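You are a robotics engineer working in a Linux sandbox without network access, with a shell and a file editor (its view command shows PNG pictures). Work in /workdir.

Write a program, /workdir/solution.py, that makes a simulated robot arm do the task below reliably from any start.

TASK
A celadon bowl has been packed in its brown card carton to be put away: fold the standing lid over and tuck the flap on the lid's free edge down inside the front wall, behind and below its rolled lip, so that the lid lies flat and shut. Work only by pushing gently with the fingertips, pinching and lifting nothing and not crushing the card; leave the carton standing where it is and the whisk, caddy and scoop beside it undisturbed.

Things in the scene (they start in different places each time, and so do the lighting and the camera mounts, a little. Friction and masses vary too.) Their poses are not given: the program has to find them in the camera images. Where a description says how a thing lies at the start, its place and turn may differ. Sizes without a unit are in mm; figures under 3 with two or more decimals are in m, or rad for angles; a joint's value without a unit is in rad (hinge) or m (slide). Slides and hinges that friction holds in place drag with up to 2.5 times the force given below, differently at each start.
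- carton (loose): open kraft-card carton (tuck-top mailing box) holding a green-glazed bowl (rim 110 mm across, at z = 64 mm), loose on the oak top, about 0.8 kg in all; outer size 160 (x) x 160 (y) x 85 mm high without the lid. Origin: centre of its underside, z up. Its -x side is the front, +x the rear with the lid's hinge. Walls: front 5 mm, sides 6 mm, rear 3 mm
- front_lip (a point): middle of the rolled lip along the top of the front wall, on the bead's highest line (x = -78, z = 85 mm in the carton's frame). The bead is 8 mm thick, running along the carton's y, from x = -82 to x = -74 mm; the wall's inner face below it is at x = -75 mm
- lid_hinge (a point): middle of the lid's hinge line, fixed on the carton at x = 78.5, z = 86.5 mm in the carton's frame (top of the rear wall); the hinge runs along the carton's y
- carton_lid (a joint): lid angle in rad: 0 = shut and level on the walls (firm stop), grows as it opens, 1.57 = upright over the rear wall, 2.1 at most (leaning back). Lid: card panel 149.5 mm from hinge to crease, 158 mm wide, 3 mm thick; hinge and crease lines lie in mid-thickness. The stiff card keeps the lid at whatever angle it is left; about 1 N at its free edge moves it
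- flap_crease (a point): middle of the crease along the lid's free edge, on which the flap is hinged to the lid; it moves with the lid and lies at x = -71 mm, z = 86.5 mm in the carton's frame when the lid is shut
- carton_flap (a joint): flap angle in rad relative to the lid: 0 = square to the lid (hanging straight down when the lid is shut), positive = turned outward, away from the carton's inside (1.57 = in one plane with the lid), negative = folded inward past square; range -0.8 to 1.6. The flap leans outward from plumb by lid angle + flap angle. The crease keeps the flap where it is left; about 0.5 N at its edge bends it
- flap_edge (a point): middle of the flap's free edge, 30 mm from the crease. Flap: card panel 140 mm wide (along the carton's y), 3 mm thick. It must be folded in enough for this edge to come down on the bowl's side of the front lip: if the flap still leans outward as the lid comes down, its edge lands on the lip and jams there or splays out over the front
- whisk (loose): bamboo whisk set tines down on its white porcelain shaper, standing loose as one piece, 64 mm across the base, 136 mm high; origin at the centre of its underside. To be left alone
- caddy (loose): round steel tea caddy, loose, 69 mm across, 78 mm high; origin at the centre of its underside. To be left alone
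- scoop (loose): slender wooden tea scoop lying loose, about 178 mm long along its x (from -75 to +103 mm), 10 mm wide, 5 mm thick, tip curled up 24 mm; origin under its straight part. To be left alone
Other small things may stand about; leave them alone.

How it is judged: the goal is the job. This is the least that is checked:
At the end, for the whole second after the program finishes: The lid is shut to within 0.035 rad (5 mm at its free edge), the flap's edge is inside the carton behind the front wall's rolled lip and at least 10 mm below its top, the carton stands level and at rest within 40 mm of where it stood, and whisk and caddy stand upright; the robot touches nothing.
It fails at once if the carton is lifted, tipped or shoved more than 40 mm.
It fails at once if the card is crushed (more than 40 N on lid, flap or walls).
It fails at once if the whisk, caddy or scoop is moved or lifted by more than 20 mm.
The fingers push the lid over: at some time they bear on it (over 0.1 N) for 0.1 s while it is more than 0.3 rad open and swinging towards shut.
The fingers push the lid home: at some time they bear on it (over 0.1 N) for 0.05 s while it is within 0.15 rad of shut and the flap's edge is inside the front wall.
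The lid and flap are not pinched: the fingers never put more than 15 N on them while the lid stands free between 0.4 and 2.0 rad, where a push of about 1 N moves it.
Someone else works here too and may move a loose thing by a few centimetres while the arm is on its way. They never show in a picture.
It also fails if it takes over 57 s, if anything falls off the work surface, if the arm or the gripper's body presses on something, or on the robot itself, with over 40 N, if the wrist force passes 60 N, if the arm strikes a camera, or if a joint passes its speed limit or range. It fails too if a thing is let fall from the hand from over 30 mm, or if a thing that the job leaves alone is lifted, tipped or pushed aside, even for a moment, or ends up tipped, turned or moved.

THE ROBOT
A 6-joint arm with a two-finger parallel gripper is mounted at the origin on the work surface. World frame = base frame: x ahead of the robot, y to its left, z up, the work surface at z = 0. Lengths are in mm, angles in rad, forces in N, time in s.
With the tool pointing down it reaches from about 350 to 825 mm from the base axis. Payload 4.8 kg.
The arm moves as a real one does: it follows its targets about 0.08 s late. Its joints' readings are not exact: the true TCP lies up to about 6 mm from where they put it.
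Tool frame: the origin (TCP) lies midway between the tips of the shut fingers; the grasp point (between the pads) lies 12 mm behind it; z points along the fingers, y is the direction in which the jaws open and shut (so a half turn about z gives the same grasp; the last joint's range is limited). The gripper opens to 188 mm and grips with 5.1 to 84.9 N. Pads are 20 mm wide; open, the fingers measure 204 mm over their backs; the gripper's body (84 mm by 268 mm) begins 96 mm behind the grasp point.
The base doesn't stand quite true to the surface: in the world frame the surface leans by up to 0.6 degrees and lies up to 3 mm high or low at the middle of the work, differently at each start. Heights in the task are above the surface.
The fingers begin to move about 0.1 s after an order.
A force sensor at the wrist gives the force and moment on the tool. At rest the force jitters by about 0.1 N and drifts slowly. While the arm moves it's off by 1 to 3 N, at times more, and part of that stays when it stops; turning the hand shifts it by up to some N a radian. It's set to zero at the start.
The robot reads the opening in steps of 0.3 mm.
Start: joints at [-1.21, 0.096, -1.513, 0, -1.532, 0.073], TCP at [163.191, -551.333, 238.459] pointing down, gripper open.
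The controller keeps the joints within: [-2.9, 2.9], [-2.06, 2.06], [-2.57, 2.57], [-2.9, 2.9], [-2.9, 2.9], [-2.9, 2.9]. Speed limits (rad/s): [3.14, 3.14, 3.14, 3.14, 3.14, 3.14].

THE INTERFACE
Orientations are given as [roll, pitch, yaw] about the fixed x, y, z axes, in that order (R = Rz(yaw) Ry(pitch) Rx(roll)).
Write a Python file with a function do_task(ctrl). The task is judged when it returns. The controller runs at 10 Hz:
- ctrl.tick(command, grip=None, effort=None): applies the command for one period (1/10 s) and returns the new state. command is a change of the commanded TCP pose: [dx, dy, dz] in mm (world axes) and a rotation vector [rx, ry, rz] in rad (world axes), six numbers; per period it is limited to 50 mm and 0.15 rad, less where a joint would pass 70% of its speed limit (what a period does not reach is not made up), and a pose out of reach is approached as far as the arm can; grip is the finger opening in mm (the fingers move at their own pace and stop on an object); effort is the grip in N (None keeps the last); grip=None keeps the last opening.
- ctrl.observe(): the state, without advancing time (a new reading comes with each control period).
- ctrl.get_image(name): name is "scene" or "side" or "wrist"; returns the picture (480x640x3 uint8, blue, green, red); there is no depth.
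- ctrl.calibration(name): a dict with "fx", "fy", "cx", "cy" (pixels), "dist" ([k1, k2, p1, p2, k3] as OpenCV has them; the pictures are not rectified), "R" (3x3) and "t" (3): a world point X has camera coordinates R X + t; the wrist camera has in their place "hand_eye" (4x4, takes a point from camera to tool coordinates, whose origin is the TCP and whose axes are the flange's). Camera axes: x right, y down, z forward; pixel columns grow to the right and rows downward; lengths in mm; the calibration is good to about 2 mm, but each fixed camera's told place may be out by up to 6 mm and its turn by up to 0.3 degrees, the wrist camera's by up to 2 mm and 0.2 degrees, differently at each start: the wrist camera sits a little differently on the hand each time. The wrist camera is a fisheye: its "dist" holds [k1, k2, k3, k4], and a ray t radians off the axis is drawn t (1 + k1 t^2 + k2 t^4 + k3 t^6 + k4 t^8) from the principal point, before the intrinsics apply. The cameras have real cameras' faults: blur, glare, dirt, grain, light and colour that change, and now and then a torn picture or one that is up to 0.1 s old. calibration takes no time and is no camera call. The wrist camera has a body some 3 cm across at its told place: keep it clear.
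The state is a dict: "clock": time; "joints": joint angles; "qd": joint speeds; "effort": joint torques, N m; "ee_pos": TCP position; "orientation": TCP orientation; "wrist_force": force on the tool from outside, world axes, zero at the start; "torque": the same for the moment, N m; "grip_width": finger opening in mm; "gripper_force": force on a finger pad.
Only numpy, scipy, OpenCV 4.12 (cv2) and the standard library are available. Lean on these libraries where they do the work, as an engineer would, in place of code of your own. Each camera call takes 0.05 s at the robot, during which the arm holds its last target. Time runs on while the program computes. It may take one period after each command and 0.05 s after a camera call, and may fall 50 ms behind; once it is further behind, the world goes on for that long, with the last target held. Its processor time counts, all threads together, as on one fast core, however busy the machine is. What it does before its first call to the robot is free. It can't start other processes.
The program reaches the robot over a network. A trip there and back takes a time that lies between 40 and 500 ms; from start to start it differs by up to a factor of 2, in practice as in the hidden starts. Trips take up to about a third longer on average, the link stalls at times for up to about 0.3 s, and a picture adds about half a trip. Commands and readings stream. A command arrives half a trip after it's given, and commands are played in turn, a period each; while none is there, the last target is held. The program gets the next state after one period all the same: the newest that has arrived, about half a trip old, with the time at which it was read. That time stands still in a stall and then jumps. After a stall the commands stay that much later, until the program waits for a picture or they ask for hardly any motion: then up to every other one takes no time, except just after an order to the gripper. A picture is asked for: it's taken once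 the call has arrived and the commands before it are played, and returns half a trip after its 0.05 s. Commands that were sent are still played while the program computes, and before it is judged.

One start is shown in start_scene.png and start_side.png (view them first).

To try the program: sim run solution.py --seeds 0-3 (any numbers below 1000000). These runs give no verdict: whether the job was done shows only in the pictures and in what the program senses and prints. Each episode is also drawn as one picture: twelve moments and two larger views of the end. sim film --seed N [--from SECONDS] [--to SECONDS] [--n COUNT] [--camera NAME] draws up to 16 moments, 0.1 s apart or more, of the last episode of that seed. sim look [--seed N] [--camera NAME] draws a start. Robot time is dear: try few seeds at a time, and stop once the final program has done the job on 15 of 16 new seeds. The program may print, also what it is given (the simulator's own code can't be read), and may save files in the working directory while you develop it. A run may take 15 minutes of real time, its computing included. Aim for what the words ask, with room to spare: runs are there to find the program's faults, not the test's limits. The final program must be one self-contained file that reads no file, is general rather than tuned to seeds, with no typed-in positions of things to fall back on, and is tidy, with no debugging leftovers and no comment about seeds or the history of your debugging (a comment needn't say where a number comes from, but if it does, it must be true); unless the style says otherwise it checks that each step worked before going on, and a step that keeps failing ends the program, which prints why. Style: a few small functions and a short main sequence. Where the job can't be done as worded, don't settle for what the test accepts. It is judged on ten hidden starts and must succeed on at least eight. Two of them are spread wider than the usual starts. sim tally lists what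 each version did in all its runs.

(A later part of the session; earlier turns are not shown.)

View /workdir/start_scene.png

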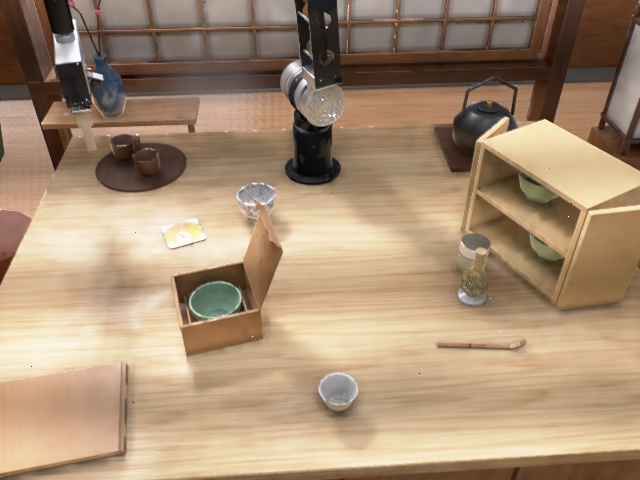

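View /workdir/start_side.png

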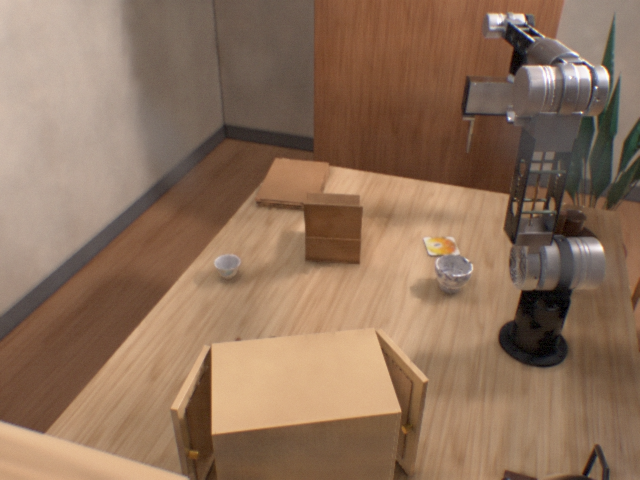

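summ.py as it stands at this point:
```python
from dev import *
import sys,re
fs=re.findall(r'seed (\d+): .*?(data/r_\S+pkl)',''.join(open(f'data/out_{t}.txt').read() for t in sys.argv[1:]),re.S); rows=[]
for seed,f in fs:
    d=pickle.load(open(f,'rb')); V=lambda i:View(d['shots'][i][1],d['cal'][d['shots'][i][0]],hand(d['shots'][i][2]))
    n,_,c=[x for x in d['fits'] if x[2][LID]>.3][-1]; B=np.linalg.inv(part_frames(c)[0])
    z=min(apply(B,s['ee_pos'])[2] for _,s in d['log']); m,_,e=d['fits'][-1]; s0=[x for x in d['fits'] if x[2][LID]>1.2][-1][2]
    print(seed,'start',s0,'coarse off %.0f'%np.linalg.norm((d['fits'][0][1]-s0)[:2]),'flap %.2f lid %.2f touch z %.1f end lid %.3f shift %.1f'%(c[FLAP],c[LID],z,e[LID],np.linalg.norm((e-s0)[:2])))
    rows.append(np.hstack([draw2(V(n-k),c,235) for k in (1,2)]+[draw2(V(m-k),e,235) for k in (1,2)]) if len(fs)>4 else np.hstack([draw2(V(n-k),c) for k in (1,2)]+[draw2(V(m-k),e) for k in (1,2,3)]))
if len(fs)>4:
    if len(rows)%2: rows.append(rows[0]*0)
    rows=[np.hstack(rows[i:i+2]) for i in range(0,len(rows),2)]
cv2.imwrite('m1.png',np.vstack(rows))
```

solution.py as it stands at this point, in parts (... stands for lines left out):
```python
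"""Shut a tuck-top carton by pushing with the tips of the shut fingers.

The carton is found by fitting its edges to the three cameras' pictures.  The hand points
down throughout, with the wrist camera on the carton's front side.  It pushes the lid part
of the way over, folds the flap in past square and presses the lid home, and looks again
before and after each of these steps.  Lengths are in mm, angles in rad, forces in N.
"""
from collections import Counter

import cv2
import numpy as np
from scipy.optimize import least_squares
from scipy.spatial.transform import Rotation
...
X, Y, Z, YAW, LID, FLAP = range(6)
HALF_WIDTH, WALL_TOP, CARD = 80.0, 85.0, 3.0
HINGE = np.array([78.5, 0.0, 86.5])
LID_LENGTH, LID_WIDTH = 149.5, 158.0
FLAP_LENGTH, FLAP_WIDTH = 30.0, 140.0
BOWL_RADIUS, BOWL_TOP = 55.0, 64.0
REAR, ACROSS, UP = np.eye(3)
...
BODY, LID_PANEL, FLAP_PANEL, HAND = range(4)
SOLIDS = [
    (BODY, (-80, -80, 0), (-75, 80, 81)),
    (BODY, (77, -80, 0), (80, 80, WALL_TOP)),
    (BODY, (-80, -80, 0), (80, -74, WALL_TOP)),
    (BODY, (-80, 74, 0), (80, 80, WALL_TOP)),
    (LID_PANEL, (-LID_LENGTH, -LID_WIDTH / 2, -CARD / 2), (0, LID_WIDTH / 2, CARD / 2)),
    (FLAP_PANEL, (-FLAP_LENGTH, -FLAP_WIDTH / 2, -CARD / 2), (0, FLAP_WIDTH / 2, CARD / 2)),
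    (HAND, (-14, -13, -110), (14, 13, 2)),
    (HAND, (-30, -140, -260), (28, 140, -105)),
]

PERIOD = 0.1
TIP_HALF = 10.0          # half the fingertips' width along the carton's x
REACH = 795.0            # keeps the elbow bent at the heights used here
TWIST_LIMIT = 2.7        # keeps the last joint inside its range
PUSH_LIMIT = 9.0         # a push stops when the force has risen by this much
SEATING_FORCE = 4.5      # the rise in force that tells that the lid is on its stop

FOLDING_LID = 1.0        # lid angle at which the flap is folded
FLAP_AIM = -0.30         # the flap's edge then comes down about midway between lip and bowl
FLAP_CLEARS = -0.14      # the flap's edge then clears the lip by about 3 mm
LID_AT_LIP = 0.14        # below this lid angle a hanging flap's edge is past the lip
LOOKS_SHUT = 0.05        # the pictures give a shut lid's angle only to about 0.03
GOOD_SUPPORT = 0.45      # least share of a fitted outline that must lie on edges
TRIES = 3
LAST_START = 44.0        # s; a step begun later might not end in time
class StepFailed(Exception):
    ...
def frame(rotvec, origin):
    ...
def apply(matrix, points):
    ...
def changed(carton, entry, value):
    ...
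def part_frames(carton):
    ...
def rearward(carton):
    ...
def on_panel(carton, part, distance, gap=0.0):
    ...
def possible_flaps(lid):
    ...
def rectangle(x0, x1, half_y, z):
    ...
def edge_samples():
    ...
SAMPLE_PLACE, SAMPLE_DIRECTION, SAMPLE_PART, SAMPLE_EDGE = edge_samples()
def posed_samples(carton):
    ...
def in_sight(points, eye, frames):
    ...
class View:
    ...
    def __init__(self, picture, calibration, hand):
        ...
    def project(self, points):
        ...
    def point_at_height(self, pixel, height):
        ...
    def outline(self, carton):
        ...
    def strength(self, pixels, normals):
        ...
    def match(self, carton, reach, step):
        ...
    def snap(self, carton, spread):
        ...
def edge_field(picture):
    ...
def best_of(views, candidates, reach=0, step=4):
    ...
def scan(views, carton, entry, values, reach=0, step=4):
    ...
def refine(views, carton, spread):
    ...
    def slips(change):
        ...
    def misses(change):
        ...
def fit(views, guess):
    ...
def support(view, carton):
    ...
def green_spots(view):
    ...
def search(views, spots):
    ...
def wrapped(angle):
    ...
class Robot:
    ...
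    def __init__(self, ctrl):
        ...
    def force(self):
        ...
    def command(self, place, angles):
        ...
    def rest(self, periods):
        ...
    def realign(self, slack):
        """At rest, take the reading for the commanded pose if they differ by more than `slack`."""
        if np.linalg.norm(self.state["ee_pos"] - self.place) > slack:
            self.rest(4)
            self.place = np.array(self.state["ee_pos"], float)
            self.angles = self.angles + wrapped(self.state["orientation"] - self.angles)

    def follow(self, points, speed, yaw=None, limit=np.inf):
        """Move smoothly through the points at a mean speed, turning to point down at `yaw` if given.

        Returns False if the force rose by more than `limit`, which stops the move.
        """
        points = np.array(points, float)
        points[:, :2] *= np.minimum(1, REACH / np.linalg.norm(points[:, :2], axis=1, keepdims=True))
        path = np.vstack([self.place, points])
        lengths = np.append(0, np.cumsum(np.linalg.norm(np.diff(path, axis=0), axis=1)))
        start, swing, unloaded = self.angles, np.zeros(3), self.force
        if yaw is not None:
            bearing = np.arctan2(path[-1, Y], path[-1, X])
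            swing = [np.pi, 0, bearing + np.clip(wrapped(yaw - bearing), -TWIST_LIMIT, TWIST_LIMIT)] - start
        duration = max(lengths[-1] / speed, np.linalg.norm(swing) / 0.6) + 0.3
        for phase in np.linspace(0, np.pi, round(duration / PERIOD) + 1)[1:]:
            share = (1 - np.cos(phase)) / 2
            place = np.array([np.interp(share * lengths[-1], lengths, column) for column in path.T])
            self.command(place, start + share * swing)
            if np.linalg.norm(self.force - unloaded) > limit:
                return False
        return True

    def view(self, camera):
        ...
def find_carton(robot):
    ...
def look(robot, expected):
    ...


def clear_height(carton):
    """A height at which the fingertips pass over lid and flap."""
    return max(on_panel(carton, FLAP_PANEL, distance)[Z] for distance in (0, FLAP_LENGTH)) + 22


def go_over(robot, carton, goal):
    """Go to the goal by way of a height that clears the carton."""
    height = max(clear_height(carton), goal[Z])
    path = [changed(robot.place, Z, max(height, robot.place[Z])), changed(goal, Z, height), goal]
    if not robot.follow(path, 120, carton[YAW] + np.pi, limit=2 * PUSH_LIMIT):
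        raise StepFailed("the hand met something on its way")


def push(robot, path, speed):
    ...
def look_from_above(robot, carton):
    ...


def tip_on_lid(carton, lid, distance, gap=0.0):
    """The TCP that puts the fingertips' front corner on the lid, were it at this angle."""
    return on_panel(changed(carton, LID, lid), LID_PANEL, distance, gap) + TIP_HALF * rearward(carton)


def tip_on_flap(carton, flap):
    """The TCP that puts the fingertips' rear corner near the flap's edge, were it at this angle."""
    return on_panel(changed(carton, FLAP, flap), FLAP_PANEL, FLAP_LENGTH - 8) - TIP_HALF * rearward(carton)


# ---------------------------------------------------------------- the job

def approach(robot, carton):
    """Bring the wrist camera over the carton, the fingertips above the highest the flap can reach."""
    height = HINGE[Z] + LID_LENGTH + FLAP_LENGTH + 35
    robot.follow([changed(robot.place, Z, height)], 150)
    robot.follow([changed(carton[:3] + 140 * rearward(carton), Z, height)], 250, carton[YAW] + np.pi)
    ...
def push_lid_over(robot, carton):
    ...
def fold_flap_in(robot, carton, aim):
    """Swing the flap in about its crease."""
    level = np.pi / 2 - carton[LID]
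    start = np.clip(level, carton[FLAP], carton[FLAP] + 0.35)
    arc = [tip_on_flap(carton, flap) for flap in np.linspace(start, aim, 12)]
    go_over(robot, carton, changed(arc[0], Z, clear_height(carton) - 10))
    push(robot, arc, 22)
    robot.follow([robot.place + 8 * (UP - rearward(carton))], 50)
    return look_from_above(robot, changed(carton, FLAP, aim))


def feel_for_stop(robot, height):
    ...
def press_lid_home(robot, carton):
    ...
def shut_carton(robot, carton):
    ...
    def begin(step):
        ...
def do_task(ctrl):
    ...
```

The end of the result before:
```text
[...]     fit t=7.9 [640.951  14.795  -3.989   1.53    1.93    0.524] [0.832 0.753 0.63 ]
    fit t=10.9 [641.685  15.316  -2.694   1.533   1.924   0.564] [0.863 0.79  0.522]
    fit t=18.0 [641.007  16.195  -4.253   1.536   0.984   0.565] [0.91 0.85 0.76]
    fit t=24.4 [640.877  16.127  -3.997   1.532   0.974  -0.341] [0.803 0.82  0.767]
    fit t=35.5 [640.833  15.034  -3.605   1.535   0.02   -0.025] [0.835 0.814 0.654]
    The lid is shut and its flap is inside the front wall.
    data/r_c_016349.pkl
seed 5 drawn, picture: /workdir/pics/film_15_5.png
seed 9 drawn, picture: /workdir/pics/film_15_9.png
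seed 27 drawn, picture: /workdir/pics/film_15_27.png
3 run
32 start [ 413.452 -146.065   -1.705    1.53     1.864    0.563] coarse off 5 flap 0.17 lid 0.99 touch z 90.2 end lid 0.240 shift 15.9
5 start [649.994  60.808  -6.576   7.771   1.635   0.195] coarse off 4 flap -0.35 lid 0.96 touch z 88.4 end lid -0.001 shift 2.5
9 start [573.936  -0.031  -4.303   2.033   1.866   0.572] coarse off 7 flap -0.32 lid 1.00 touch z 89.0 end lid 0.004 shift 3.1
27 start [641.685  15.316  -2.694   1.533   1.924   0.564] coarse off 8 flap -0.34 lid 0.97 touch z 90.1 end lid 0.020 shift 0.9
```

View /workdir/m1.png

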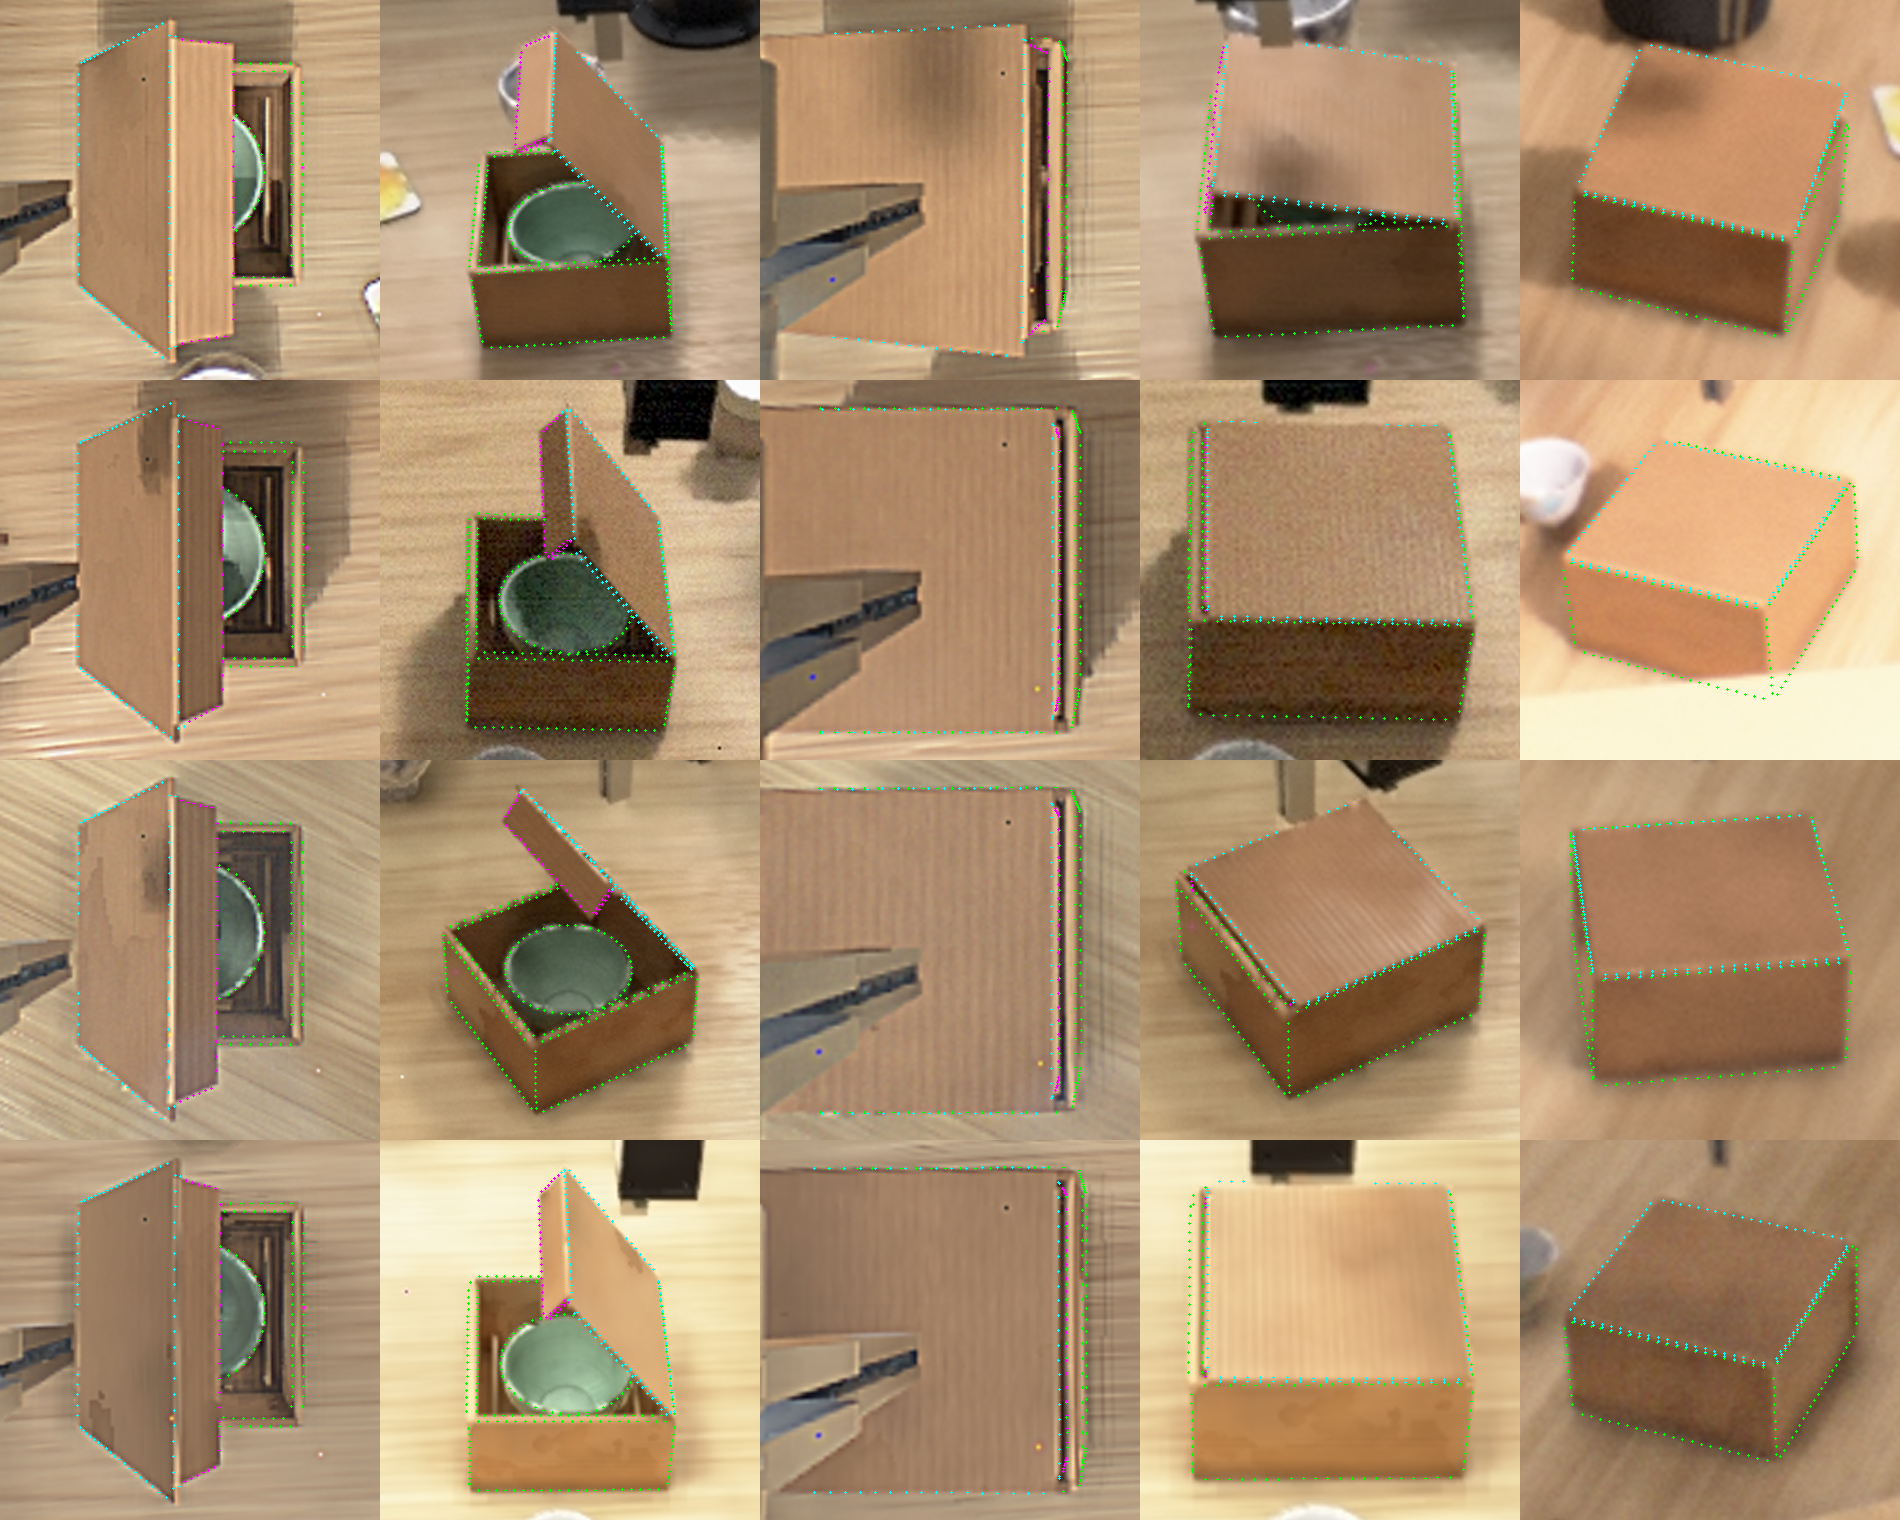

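```bash
cd /workdir; python3 - <<'E'
s=open('solution.py').read()
def rep(a,b):
    global s
    assert s.count(a)==1,a; s=s.replace(a,b)
rep('''    def follow(self, points, speed, yaw=None, limit=np.inf):
        """Move smoothly through the points at a mean speed, turning to point down at `yaw` if given.
''','''    def follow(self, points, speed, yaw=None, tilt=0.0, limit=np.inf):
        """Move smoothly through the points at a mean speed; given a `yaw`, turn to it and to `tilt`.
''')
rep("swing = [np.pi, 0, bearing","swing = [np.pi, tilt, bearing")
rep('''def go_over(robot, carton, goal):
    """Go to the goal by way of a height that clears the carton."""''','''def go_over(robot, carton, goal, tilt=0.0):
    """Go to the goal by way of a height that clears the carton.  `tilt` points the fingers rearward."""''')
rep("carton[YAW] + np.pi, limit=2","carton[YAW] + np.pi, tilt, limit=2")
rep(s[s.index("def tip_on_flap"):s.index("# ---------------------------------------------------------------- the job")],'''def tip_on_flap(carton, flap, tilt):
    """The TCP that puts the fingertips' rear corner on the flap at this angle: far out, but above the lip."""
    distance = min(FLAP_LENGTH - 8, on_panel(carton, LID_PANEL, LID_LENGTH)[Z] - WALL_TOP - 12)
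    corner = TIP_HALF * (np.cos(tilt) * rearward(carton) + np.sin(tilt) * UP)
    return on_panel(changed(carton, FLAP, flap), FLAP_PANEL, distance) - corner


''')
rep('''    """Swing the flap in about its crease."""
''','''    """Swing the flap in about its crease.  If the lid is low, the hand tilts to keep off the crease."""
    aim = max(aim, FINGER_SLANT - MAX_TILT - carton[LID])
    tilt = max(0.0, FINGER_SLANT - carton[LID] - aim)
''')
rep("tip_on_flap(carton, flap) for","tip_on_flap(carton, flap, tilt) for")
rep("clear_height(carton) - 10))","clear_height(carton) - 10), tilt)")
rep("8 * (UP - rearward","10 * (UP - rearward")
rep("REACH = 795.0","FINGER_SLANT = 0.25      # least angle between fingers and flap at which only the tips touch\nMAX_TILT = 0.4\nREACH = 795.0")
rep('''The hand points
down throughout, with the wrist camera on the carton's front side.  It pushes the lid part
of the way over, folds the flap in past square and presses the lid home, and looks again
before and after each of these steps.''','''The hand points
down, with the wrist camera on the carton's front side.  It pushes the lid part of the way
over, folds the flap in past square and presses the lid home, and it looks again before
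and after each of these steps.''')
open('solution.py','w').write(s)
E
(cat solution.py hook.py; tail -5 f2.py) > f3.py; sim run f3.py --seeds 32 | tee data/out_f2.txt; python3 summ.py f2; cat solution.py
```

View /workdir/m1.png

```text
seed 32: ran (46.77 s, 4.28 s of it while the program computed)
  peaks (forces smoothed over 0.04 s; joint_speed as a share of its limit): {'wrist_N': 12.96, 'joint_speed': 0.34}
  printed:
    fit t=6.1 [ 413.07  -145.684   -2.387    1.527    1.86     0.582] [0.949 0.807 0.693]
    fit t=9.1 [ 413.452 -146.065   -1.705    1.53     1.864    0.563] [0.94  0.799 0.642]
    fit t=16.0 [ 413.146 -144.95    -3.197    1.53     0.995    0.636] [0.944 0.88  0.789]
    fit t=22.2 [ 413.159 -144.928   -2.982    1.529    0.994    0.165] [0.913 0.854 0.787]
    fit t=30.5 [ 412.843 -141.497   -3.16     1.529    0.18     0.22 ] [0.814 0.836 0.819]
    fit t=37.6 [ 412.546 -145.29    -2.651    1.53     0.18     0.165] [0.837 0.833 0.827]
    fit t=44.7 [ 412.522 -144.274   -4.89     1.532    0.22    -0.296] [0.815 0.81  0.837]
    Stopped: no time is left to press the lid home.
    data/r_f2_038231.pkl
seed 32 drawn, picture: /workdir/pics/film_16_32.png
1 run
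32 start [ 413.452 -146.065   -1.705    1.53     1.864    0.563] coarse off 5 flap 0.17 lid 0.99 touch z 93.0 end lid 0.220 shift 2.0
"""Shut a tuck-top carton by pushing with the tips of the shut fingers.

The carton is found by fitting its edges to the three cameras' pictures.  The hand points
down, with the wrist camera on the carton's front side.  It pushes the lid part of the way
over, folds the flap in past square and presses the lid home, and it looks again before
and after each of these steps.  Lengths are in mm, angles in rad, forces in N.
"""
from collections import Counter

import cv2
import numpy as np
from scipy.optimize import least_squares
from scipy.spatial.transform import Rotation

# The carton, in its own frame.  Its state is an array with these entries.
X, Y, Z, YAW, LID, FLAP = range(6)
HALF_WIDTH, WALL_TOP, CARD = 80.0, 85.0, 3.0
HINGE = np.array([78.5, 0.0, 86.5])
LID_LENGTH, LID_WIDTH = 149.5, 158.0
FLAP_LENGTH, FLAP_WIDTH = 30.0, 140.0
BOWL_RADIUS, BOWL_TOP = 55.0, 64.0
REAR, ACROSS, UP = np.eye(3)

# Boxes that hide edges, as (part, lowest corner, highest corner), each in its part's frame.
BODY, LID_PANEL, FLAP_PANEL, HAND = range(4)
SOLIDS = [
    (BODY, (-80, -80, 0), (-75, 80, 81)),
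    (BODY, (77, -80, 0), (80, 80, WALL_TOP)),
    (BODY, (-80, -80, 0), (80, -74, WALL_TOP)),
    (BODY, (-80, 74, 0), (80, 80, WALL_TOP)),
    (LID_PANEL, (-LID_LENGTH, -LID_WIDTH / 2, -CARD / 2), (0, LID_WIDTH / 2, CARD / 2)),
    (FLAP_PANEL, (-FLAP_LENGTH, -FLAP_WIDTH / 2, -CARD / 2), (0, FLAP_WIDTH / 2, CARD / 2)),
    (HAND, (-14, -13, -110), (14, 13, 2)),
    (HAND, (-30, -140, -260), (28, 140, -105)),
]

PERIOD = 0.1
TIP_HALF = 10.0          # half the fingertips' width along the carton's x
FINGER_SLANT = 0.25      # least angle between fingers and flap at which only the tips touch
MAX_TILT = 0.4
REACH = 795.0            # keeps the elbow bent at the heights used here
TWIST_LIMIT = 2.7        # keeps the last joint inside its range
PUSH_LIMIT = 9.0         # a push stops when the force has risen by this much
SEATING_FORCE = 4.5      # the rise in force that tells that the lid is on its stop

FOLDING_LID = 1.0        # lid angle at which the flap is folded
FLAP_AIM = -0.30         # the flap's edge then comes down about midway between lip and bowl
FLAP_CLEARS = -0.14      # the flap's edge then clears the lip by about 3 mm
LID_AT_LIP = 0.14        # below this lid angle a hanging flap's edge is past the lip
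LOOKS_SHUT = 0.05        # the pictures give a shut lid's angle only to about 0.03

GOOD_SUPPORT = 0.45      # least share of a fitted outline that must lie on edges
TRIES = 3
LAST_START = 44.0        # s; a step begun later might not end in time


class StepFailed(Exception):
    """A step could not be done; the message says why."""


# ---------------------------------------------------------------- the carton's model

def frame(rotvec, origin):
    """The 4x4 transform of a turn and a shift."""
    matrix = np.eye(4)
    matrix[:3, :3], matrix[:3, 3] = cv2.Rodrigues(rotvec)[0], origin
    return matrix


def apply(matrix, points):
    return points @ matrix[:3, :3].T + matrix[:3, 3]


def changed(carton, entry, value):
    """A copy of the state with other values in some entries."""
    carton = carton.copy()
    carton[entry] = value
    return carton


def part_frames(carton):
    """World frames of body, lid and flap.  A panel runs along its -x, outer face on +z."""
    body = frame(carton[YAW] * UP, carton[:3])
    lid = body @ frame(carton[LID] * ACROSS, HINGE)
    flap = lid @ frame((carton[FLAP] - np.pi / 2) * ACROSS, -LID_LENGTH * REAR)
    return np.array([body, lid, flap])


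def rearward(carton):
    """The carton's +x in the world."""
    return part_frames(carton)[BODY, :3, 0]


def on_panel(carton, part, distance, gap=0.0):
    """The world point `gap` off a panel's outer face, `distance` from the line it turns about."""
    return apply(part_frames(carton)[part], np.array([-distance, 0, CARD / 2 + gap]))


def possible_flaps(lid):
    """Flap angles over the whole range, but for those that would cut through the front wall."""
    flaps = np.arange(-0.8, 1.61, 0.08)
    edge_x = HINGE[X] - LID_LENGTH * np.cos(lid) - FLAP_LENGTH * np.sin(lid + flaps)
    edge_z = HINGE[Z] + LID_LENGTH * np.sin(lid) - FLAP_LENGTH * np.cos(lid + flaps)
    return flaps[(edge_x > -74) | (edge_z > WALL_TOP - 5)]


def rectangle(x0, x1, half_y, z):
    """The sides of a level rectangle, the one at x0 last."""
    corners = np.array([(x0, -half_y, z), (x1, -half_y, z), (x1, half_y, z), (x0, half_y, z)], float)
    return list(zip(corners, np.roll(corners, -1, axis=0)))


def edge_samples():
    """Points along the carton's edges: their places, directions, parts and edge numbers."""
    foot = rectangle(-HALF_WIDTH, HALF_WIDTH, HALF_WIDTH, 0)
    body = foot + [(corner, corner + WALL_TOP * UP) for corner, _ in foot]
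    body += rectangle(-HALF_WIDTH, HALF_WIDTH, HALF_WIDTH, WALL_TOP)[:3]
    body += rectangle(-75, 77, 74, WALL_TOP)[:3] + rectangle(-82, -74, 74, 81)[1::2]
    lines = [(BODY, *line) for line in body]
    for z in (-CARD / 2, CARD / 2):
        lines += [(LID_PANEL, *line) for line in rectangle(-LID_LENGTH, 0, LID_WIDTH / 2, z)]
        lines += [(FLAP_PANEL, *line) for line in rectangle(0, -FLAP_LENGTH, FLAP_WIDTH / 2, z)[:3]]
    samples = []
    for number, (part, start, end) in enumerate(lines):
        length = np.linalg.norm(end - start)
        for point in np.linspace(start, end, max(round(length / 7), 8))[1:-1]:
            samples.append((point, (end - start) / length, part, number))
    for angle in np.linspace(0, 2 * np.pi, 48, endpoint=False):
        spoke = np.array([np.cos(angle), np.sin(angle), 0])
        samples.append((BOWL_RADIUS * spoke + BOWL_TOP * UP, np.cross(UP, spoke), BODY, len(lines)))
    return [np.array(column) for column in zip(*samples)]


SAMPLE_PLACE, SAMPLE_DIRECTION, SAMPLE_PART, SAMPLE_EDGE = edge_samples()


def posed_samples(carton):
    """The edge samples' places and directions in the world."""
    frames = part_frames(carton)[SAMPLE_PART]
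    turns = frames[:, :3, :3]
    return (np.einsum("nij,nj->ni", turns, SAMPLE_PLACE) + frames[:, :3, 3],
            np.einsum("nij,nj->ni", turns, SAMPLE_DIRECTION))


def in_sight(points, eye, frames):
    """Which of the points no solid hides from the eye."""
    seen = np.ones(len(points), bool)
    inverses = np.linalg.inv(frames)
    for part, low, high in SOLIDS:
        start = apply(inverses[part], points).T.copy()
        ray = apply(inverses[part], eye)[:, None] - start + 1e-9
        near = (np.add(low, 0.2)[:, None] - start) / ray
        far = (np.add(high, -0.2)[:, None] - start) / ray
        enter, leave = np.minimum(near, far).max(axis=0), np.maximum(near, far).min(axis=0)
        seen &= np.maximum(enter, 0) > np.minimum(leave, 1)
    return seen


# ---------------------------------------------------------------- seeing

class View:
    """A rectified picture and its edges.

    `offset` is where this camera has the carton on the table, relative to the state: it
    takes up the cameras' calibration errors.
    """

    def __init__(self, picture, calibration, hand):
        c = calibration
        lens = np.array([[c["fx"], 0, c["cx"]], [0, c["fy"], c["cy"]], [0, 0, 1]])
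        distortion = np.asarray(c["dist"], float)
        if "hand_eye" in c:  # redrawn as from a pinhole camera that looks along the fingers
            mount = np.asarray(c["hand_eye"], float)
            self.lens = np.array([[260, 0, 239.5], [0, 260, 239.5], [0, 0, 1]])
            maps = cv2.fisheye.initUndistortRectifyMap(
                lens, distortion, mount[:3, :3], self.lens, (480, 480), cv2.CV_32FC1)
            self.picture = cv2.remap(picture, *maps, cv2.INTER_LINEAR)
            self.turn, self.eye = hand[:3, :3].T, apply(hand, mount[:3, 3])
        else:
            self.lens, self.picture = lens, cv2.undistort(picture, lens, distortion)
            self.turn = np.asarray(c["R"], float)
            self.eye = -self.turn.T @ c["t"]
        self.hand, self.offset = hand, np.zeros(3)
        self.edges = edge_field(self.picture)

    def project(self, points):
        rays = (points + self.offset - self.eye) @ (self.lens @ self.turn).T
        return rays[:, :2] / rays[:, 2:]

    def point_at_height(self, pixel, height):
        ray = np.linalg.solve(self.lens @ self.turn, [*pixel, 1])
        return self.eye + ray * (height - self.eye[2]) / ray[2]

    def outline(self, carton):
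        """The visible edge samples: their numbers, world places, pixels and picture normals."""
        points, directions = posed_samples(carton)
        seen = np.flatnonzero(in_sight(points, self.eye, [*part_frames(carton), self.hand]))
        pixels = self.project(points[seen])
        along = self.project(points[seen] + directions[seen]) - pixels
        normals = along[:, ::-1] * [1, -1] / np.linalg.norm(along, axis=1, keepdims=True)
        return seen, points[seen], pixels, normals

    def strength(self, pixels, normals):
        """How clearly (-1 to 1) an edge with the given normal runs through each pixel."""
        field = cv2.remap(self.edges, pixels.astype(np.float32), None, cv2.INTER_LINEAR)
        nx, ny = normals.T.astype(np.float32)
        return field[..., 0] * (nx * nx - ny * ny) + field[..., 1] * (2 * nx * ny)

    def match(self, carton, reach, step):
        """The outline's best score within `reach` on the table, and the shift that gives it."""
        _, points, pixels, normals = self.outline(carton)
        steps = np.arange(-reach, reach + 1, step)
        shifts = np.stack(np.meshgrid(steps, steps), axis=-1).reshape(-1, 2)
        slopes = np.array([(self.project(points + axis) - pixels).ravel() for axis in (REAR, ACROSS)])
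        moved = (pixels.ravel() + shifts @ slopes).reshape(len(shifts), -1, 2)
        scores = (self.strength(moved, normals) - 0.2).sum(axis=1)
        return scores.max(), np.append(shifts[scores.argmax()], 0)

    def snap(self, carton, spread):
        """Pair samples with edges about `spread` pixels away: numbers, pixels, normals, weights."""
        seen, _, pixels, normals = self.outline(carton)
        steps = np.linspace(-2 * spread, 2 * spread, 41)
        profiles = self.strength(pixels + steps[:, None, None] * normals, normals)
        neighbours = (SAMPLE_EDGE[seen] == SAMPLE_EDGE[seen, None]) & (abs(seen - seen[:, None]) <= 2)
        profiles = cv2.GaussianBlur(profiles @ (neighbours / neighbours.sum(axis=0)), (1, 0), 0, sigmaY=4 / spread)
        peaks = np.zeros_like(profiles)
        peaks[1:-1] = profiles[1:-1] * (profiles[1:-1] > np.maximum(profiles[:-2], profiles[2:]))
        peaks *= np.exp(-0.5 * (steps / spread) ** 2)[:, None]
        return seen, pixels + steps[peaks.argmax(axis=0), None] * normals, normals, peaks.max(axis=0)


def edge_field(picture):
    """Edges of brightness and hue, as vectors at twice their normal's angle, of length 0 to 1."""
    smooth = cv2.GaussianBlur(picture.astype(np.float32), (0, 0), 0.8)
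    mix = np.array([[1 / 3, 1 / 3, 1 / 3], [1.4, 0, -1.4], [-0.8, 1.6, -0.8]])
    brightness, *hues = cv2.split(cv2.transform(smooth, mix))
    channels = [brightness] + [cv2.GaussianBlur(hue, (0, 0), 0.8) for hue in hues]
    gx = np.array([cv2.Sobel(channel, -1, 1, 0, scale=1 / 8) for channel in channels])
    gy = np.array([cv2.Sobel(channel, -1, 0, 1, scale=1 / 8) for channel in channels])
    xx, yy, xy = (gx * gx).sum(axis=0), (gy * gy).sum(axis=0), (gx * gy).sum(axis=0)
    size = np.sqrt(xx + yy) + 1e-6
    faint = 1 + 1.5 * cv2.blur(size, (81, 81))
    return np.dstack([xx - yy, 2 * xy]) / (size * (size + faint))[..., None]


def best_of(views, candidates, reach=0, step=4):
    """The candidate state that the views support best; their offsets follow it."""
    matches = [[view.match(carton, reach, step) for view in views] for carton in candidates]
    best = int(np.argmax([sum(score for score, _ in match) for match in matches]))
    for view, (_, shift) in zip(views, matches[best]):
        view.offset = view.offset + shift
    return candidates[best]


def scan(views, carton, entry, values, reach=0, step=4):
    return best_of(views, [changed(carton, entry, value) for value in values], reach, step)


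def refine(views, carton, spread):
    """Fit the state to the nearest edges.  The first view alone says where the carton stands."""
    anchor = views[0].offset
    carton = changed(carton, [X, Y, Z], carton[:3] + anchor)
    for view in views:
        view.offset = view.offset - anchor
    pairs = [view.snap(carton, spread) for view in views]

    def slips(change):
        return np.vstack([np.zeros(3), change[6:].reshape(-1, 3)])

    def misses(change):
        points, _ = posed_samples(carton + change[:6])
        rows = [change / scale * 0.3]
        for view, slip, (seen, pixels, normals, weights) in zip(views, slips(change), pairs):
            rows.append(((view.project(points[seen] + slip) - pixels) * normals).sum(axis=1) * weights)
        return np.concatenate(rows)

    scale = np.array([3, 3, 3, 0.03, 0.03, 0.15] + [3, 3, 3] * (len(views) - 1))
    change = least_squares(misses, np.zeros(len(scale)), x_scale=scale, loss="soft_l1",
                           f_scale=0.3, max_nfev=6).x
    for view, slip in zip(views, slips(change)):
        view.offset = view.offset + slip
    return carton + change[:6]


def fit(views, guess):
    """The carton's state, given a rough one."""
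    carton = scan(views[:1], guess, YAW, guess[YAW] + np.linspace(-0.42, 0.42, 15), reach=72)
    for view in views[1:]:
        view.offset = views[0].offset
    carton = scan(views, carton, LID, np.append(np.arange(0, 2.11, 0.04), guess[LID]), reach=21, step=3)
    for spreads in ((2.5, 1.5), (1.5, 1.0, 1.0)):
        carton = scan(views, carton, FLAP, possible_flaps(carton[LID]))
        for spread in spreads:
            carton = refine(views, carton, spread)
    return carton


def support(view, carton):
    """The share of the visible outline that lies on edges in the picture."""
    return np.mean(view.snap(carton, 1.0)[3] > 0.25)


def green_spots(view):
    """The three bowl-sized spots within reach that are greenest against their surroundings."""
    blue, green, red = cv2.split(np.log(cv2.GaussianBlur(view.picture, (0, 0), 2) + np.float32(10)))
    hue = green - 0.75 * red - 0.25 * blue
    contrast = cv2.GaussianBlur(hue, (0, 0), 9) - cv2.GaussianBlur(hue, (0, 0), 27)
    rows, columns = np.nonzero(contrast == cv2.dilate(contrast, np.ones((41, 41), np.uint8)))
    spots = [view.point_at_height((columns[k], rows[k]), BOWL_TOP) for k in np.argsort(-contrast[rows, columns])]
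    return [spot for spot in spots if 250 < np.hypot(spot[X], spot[Y]) < 850][:3]


def search(views, spots):
    """The rough state of the open carton, at any turn, around one of the spots."""
    upright = [np.array([spot[X], spot[Y], 0, yaw, 1.8, 0.5])
               for spot in spots for yaw in np.arange(0, 2 * np.pi, 0.07)]
    square = best_of(views[:1], upright, reach=24)
    views[1].offset = views[0].offset
    hinged = [changed(square, [YAW, LID], [square[YAW] + quarter * np.pi / 2 + slant, lid])
              for quarter in range(4) for slant in (-0.06, 0, 0.06) for lid in np.arange(1.2, 2.11, 0.06)]
    carton = scan(views, best_of(views, hinged, reach=20), FLAP, np.arange(-0.4, 1.61, 0.1))
    return refine(views, carton, 2.5)


# ---------------------------------------------------------------- the robot

def wrapped(angle):
    return (angle + np.pi) % (2 * np.pi) - np.pi


class Robot:
    """The arm and its cameras.  `place` and `angles` (roll, pitch, yaw) are the commanded TCP pose."""

    def __init__(self, ctrl):
        self.ctrl = ctrl
        self.state = ctrl.tick(np.zeros(6), grip=0, effort=10)
        self.place = np.array(self.state["ee_pos"], float)
        self.angles = np.array(self.state["orientation"], float)
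        self.angles[0] %= 2 * np.pi

    @property
    def force(self):
        return np.array(self.state["wrist_force"], float)

    def command(self, place, angles):
        turn = Rotation.from_euler("xyz", angles) * Rotation.from_euler("xyz", self.angles).inv()
        self.state = self.ctrl.tick(np.append(place - self.place, turn.as_rotvec()))
        self.place, self.angles = place, angles

    def rest(self, periods):
        for _ in range(periods):
            self.command(self.place, self.angles)

    def realign(self, slack):
        """At rest, take the reading for the commanded pose if they differ by more than `slack`."""
        if np.linalg.norm(self.state["ee_pos"] - self.place) > slack:
            self.rest(4)
            self.place = np.array(self.state["ee_pos"], float)
            self.angles = self.angles + wrapped(self.state["orientation"] - self.angles)

    def follow(self, points, speed, yaw=None, tilt=0.0, limit=np.inf):
        """Move smoothly through the points at a mean speed; given a `yaw`, turn to it and to `tilt`.

        Returns False if the force rose by more than `limit`, which stops the move.
        """
        points = np.array(points, float)
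        points[:, :2] *= np.minimum(1, REACH / np.linalg.norm(points[:, :2], axis=1, keepdims=True))
        path = np.vstack([self.place, points])
        lengths = np.append(0, np.cumsum(np.linalg.norm(np.diff(path, axis=0), axis=1)))
        start, swing, unloaded = self.angles, np.zeros(3), self.force
        if yaw is not None:
            bearing = np.arctan2(path[-1, Y], path[-1, X])
            swing = [np.pi, tilt, bearing + np.clip(wrapped(yaw - bearing), -TWIST_LIMIT, TWIST_LIMIT)] - start
        duration = max(lengths[-1] / speed, np.linalg.norm(swing) / 0.6) + 0.3
        for phase in np.linspace(0, np.pi, round(duration / PERIOD) + 1)[1:]:
            share = (1 - np.cos(phase)) / 2
            place = np.array([np.interp(share * lengths[-1], lengths, column) for column in path.T])
            self.command(place, start + share * swing)
            if np.linalg.norm(self.force - unloaded) > limit:
                return False
        return True

    def view(self, camera):
        picture = self.ctrl.get_image(camera)
        self.state = self.ctrl.observe()
        hand = frame(Rotation.from_euler("xyz", self.state["orientation"]).as_rotvec(), self.state["ee_pos"])
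        return View(picture, self.ctrl.calibration(camera), hand)


def find_carton(robot):
    """The carton's rough state, from the fixed cameras."""
    for _ in range(TRIES):
        views = [robot.view("scene"), robot.view("side")]
        spots = green_spots(views[0])
        if spots:
            carton = search(views, spots)
            if max(support(view, carton) for view in views) > GOOD_SUPPORT:
                return carton
    raise StepFailed("no open carton with a green bowl is in sight")


def look(robot, expected):
    """The carton's state as the hand has it.  An unexpected pose or lid angle must be seen twice."""
    robot.rest(3)
    for _ in range(TRIES + 2):
        side, scene, wrist = (robot.view(camera) for camera in ("side", "scene", "wrist"))
        carton = fit([wrist, scene, side], expected)
        if support(wrist, carton) > GOOD_SUPPORT:
            if np.all(abs(carton - expected)[:FLAP] < [5, 5, 5, 0.05, 0.1]):
                robot.realign(slack=3)
                return carton
            expected = carton
    raise StepFailed("the wrist camera cannot make out the carton")


def clear_height(carton):
    """A height at which the fingertips pass over lid and flap."""
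    return max(on_panel(carton, FLAP_PANEL, distance)[Z] for distance in (0, FLAP_LENGTH)) + 22


def go_over(robot, carton, goal, tilt=0.0):
    """Go to the goal by way of a height that clears the carton.  `tilt` points the fingers rearward."""
    height = max(clear_height(carton), goal[Z])
    path = [changed(robot.place, Z, max(height, robot.place[Z])), changed(goal, Z, height), goal]
    if not robot.follow(path, 120, carton[YAW] + np.pi, tilt, limit=2 * PUSH_LIMIT):
        raise StepFailed("the hand met something on its way")


def push(robot, path, speed):
    """Push gently along the path.  If something resists, ease off and return False."""
    robot.rest(3)
    arrived = robot.follow(path, speed, limit=PUSH_LIMIT)
    if not arrived:
        robot.follow([robot.state["ee_pos"]], 200)
    robot.rest(3)
    return arrived


def look_from_above(robot, carton):
    """Lift the fingertips clear and look, with the wrist camera just in front of the crease."""
    goal = on_panel(carton, LID_PANEL, LID_LENGTH) + 48 * rearward(carton)
    go_over(robot, carton, changed(goal, Z, max(clear_height(carton), 2 * WALL_TOP)))
    return look(robot, carton)


def tip_on_lid(carton, lid, distance, gap=0.0):
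    """The TCP that puts the fingertips' front corner on the lid, were it at this angle."""
    return on_panel(changed(carton, LID, lid), LID_PANEL, distance, gap) + TIP_HALF * rearward(carton)


def tip_on_flap(carton, flap, tilt):
    """The TCP that puts the fingertips' rear corner on the flap at this angle: far out, but above the lip."""
    distance = min(FLAP_LENGTH - 8, on_panel(carton, LID_PANEL, LID_LENGTH)[Z] - WALL_TOP - 12)
    corner = TIP_HALF * (np.cos(tilt) * rearward(carton) + np.sin(tilt) * UP)
    return on_panel(changed(carton, FLAP, flap), FLAP_PANEL, distance) - corner


# ---------------------------------------------------------------- the job

def approach(robot, carton):
    """Bring the wrist camera over the carton, the fingertips above the highest the flap can reach."""
    height = HINGE[Z] + LID_LENGTH + FLAP_LENGTH + 35
    robot.follow([changed(robot.place, Z, height)], 150)
    robot.follow([changed(carton[:3] + 140 * rearward(carton), Z, height)], 250, carton[YAW] + np.pi)
    carton = look(robot, carton)
    robot.realign(slack=0.5)
    return carton


def push_lid_over(robot, carton):
    """Swing the lid to the folding angle from behind.

    The fingertips slide a little towards the hinge as they go, so that their friction
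    presses the carton onto the table and does not help to tip it.
    """
    go_over(robot, carton, tip_on_lid(carton, carton[LID], 137) + 55 * rearward(carton))
    carton = look(robot, carton)
    arc = [tip_on_lid(carton, *stage) for stage in np.linspace((carton[LID], 137), (FOLDING_LID, 122), 15)]
    robot.follow([arc[0] + 20 * rearward(carton) + 3 * UP], 100, carton[YAW] + np.pi)
    push(robot, arc, 50)
    robot.follow([robot.place + 10 * (UP + rearward(carton))], 50)
    return look_from_above(robot, changed(carton, LID, FOLDING_LID))


def fold_flap_in(robot, carton, aim):
    """Swing the flap in about its crease.  If the lid is low, the hand tilts to keep off the crease."""
    aim = max(aim, FINGER_SLANT - MAX_TILT - carton[LID])
    tilt = max(0.0, FINGER_SLANT - carton[LID] - aim)
    level = np.pi / 2 - carton[LID]
    start = np.clip(level, carton[FLAP], carton[FLAP] + 0.35)
    arc = [tip_on_flap(carton, flap, tilt) for flap in np.linspace(start, aim, 12)]
    go_over(robot, carton, changed(arc[0], Z, clear_height(carton) - 10), tilt)
    push(robot, arc, 22)
    robot.follow([robot.place + 10 * (UP - rearward(carton))], 50)
    return look_from_above(robot, changed(carton, FLAP, aim))


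def feel_for_stop(robot, height):
    """Creep down, slowest near the height where a stop is expected.  True if something firm resists."""
    firm = robot.force[Z] + SEATING_FORCE
    while robot.force[Z] < firm and robot.place[Z] > height - 10:
        step = 1.0 if robot.place[Z] > height + 9 else 0.5
        robot.command(robot.place - step * UP, robot.angles)
    return robot.force[Z] >= firm


def press_lid_home(robot, carton):
    """Swing the lid down until the flap is just above the lip, then go on by feel.

    Returns the carton's state and whether a stop was felt.
    """
    above_lip, shut_height = 0.26, tip_on_lid(carton, 0, 128)[Z]
    start = max(carton[LID], above_lip)
    go_over(robot, carton, tip_on_lid(carton, start, 132, gap=12))
    arc = [tip_on_lid(carton, *stage) for stage in np.linspace((start, 132), (above_lip, 128), 15)]
    seated = push(robot, arc, 45) and feel_for_stop(robot, shut_height)
    reached = np.arcsin(np.clip((robot.place[Z] - shut_height) / 128, 0, 1))
    robot.follow([robot.place + 7 * UP], 12)
    return look_from_above(robot, changed(carton, LID, reached)), seated


def shut_carton(robot, carton):
    """Take whichever step the carton's state calls for until it is felt and seen to be shut."""
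    tries, seated = Counter(), False

    def begin(step):
        tries[step] += 1
        if tries[step] > TRIES:
            raise StepFailed(f"could not {step} (lid at {carton[LID]:.2f}, flap at {carton[FLAP]:.2f} rad)")
        if robot.state["clock"] > LAST_START:
            raise StepFailed(f"no time is left to {step}")
        return tries[step] - 1

    while True:
        if carton[LID] > FOLDING_LID + 0.2:
            begin("push the lid over")
            carton = push_lid_over(robot, carton)
        elif carton[LID] > LID_AT_LIP and carton[FLAP] > FLAP_CLEARS:
            earlier_tries = begin("fold the flap in")
            carton = fold_flap_in(robot, carton, FLAP_AIM - 0.12 * earlier_tries)
        elif carton[FLAP] > 0.3:
            raise StepFailed("the flap lies over the lip, where pushing cannot tuck it in")
        elif not seated or carton[LID] > LOOKS_SHUT:
            begin("press the lid home")
            carton, seated = press_lid_home(robot, carton)
        else:
            return


def do_task(ctrl):
    cv2.setNumThreads(1)
    robot = Robot(ctrl)
    try:
        shut_carton(robot, approach(robot, find_carton(robot)))
        print("The lid is shut and its flap is inside the front wall.")
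    except StepFailed as failure:
        robot.follow([robot.place + 30 * UP], 80)
        print(f"Stopped: {failure}.")
```

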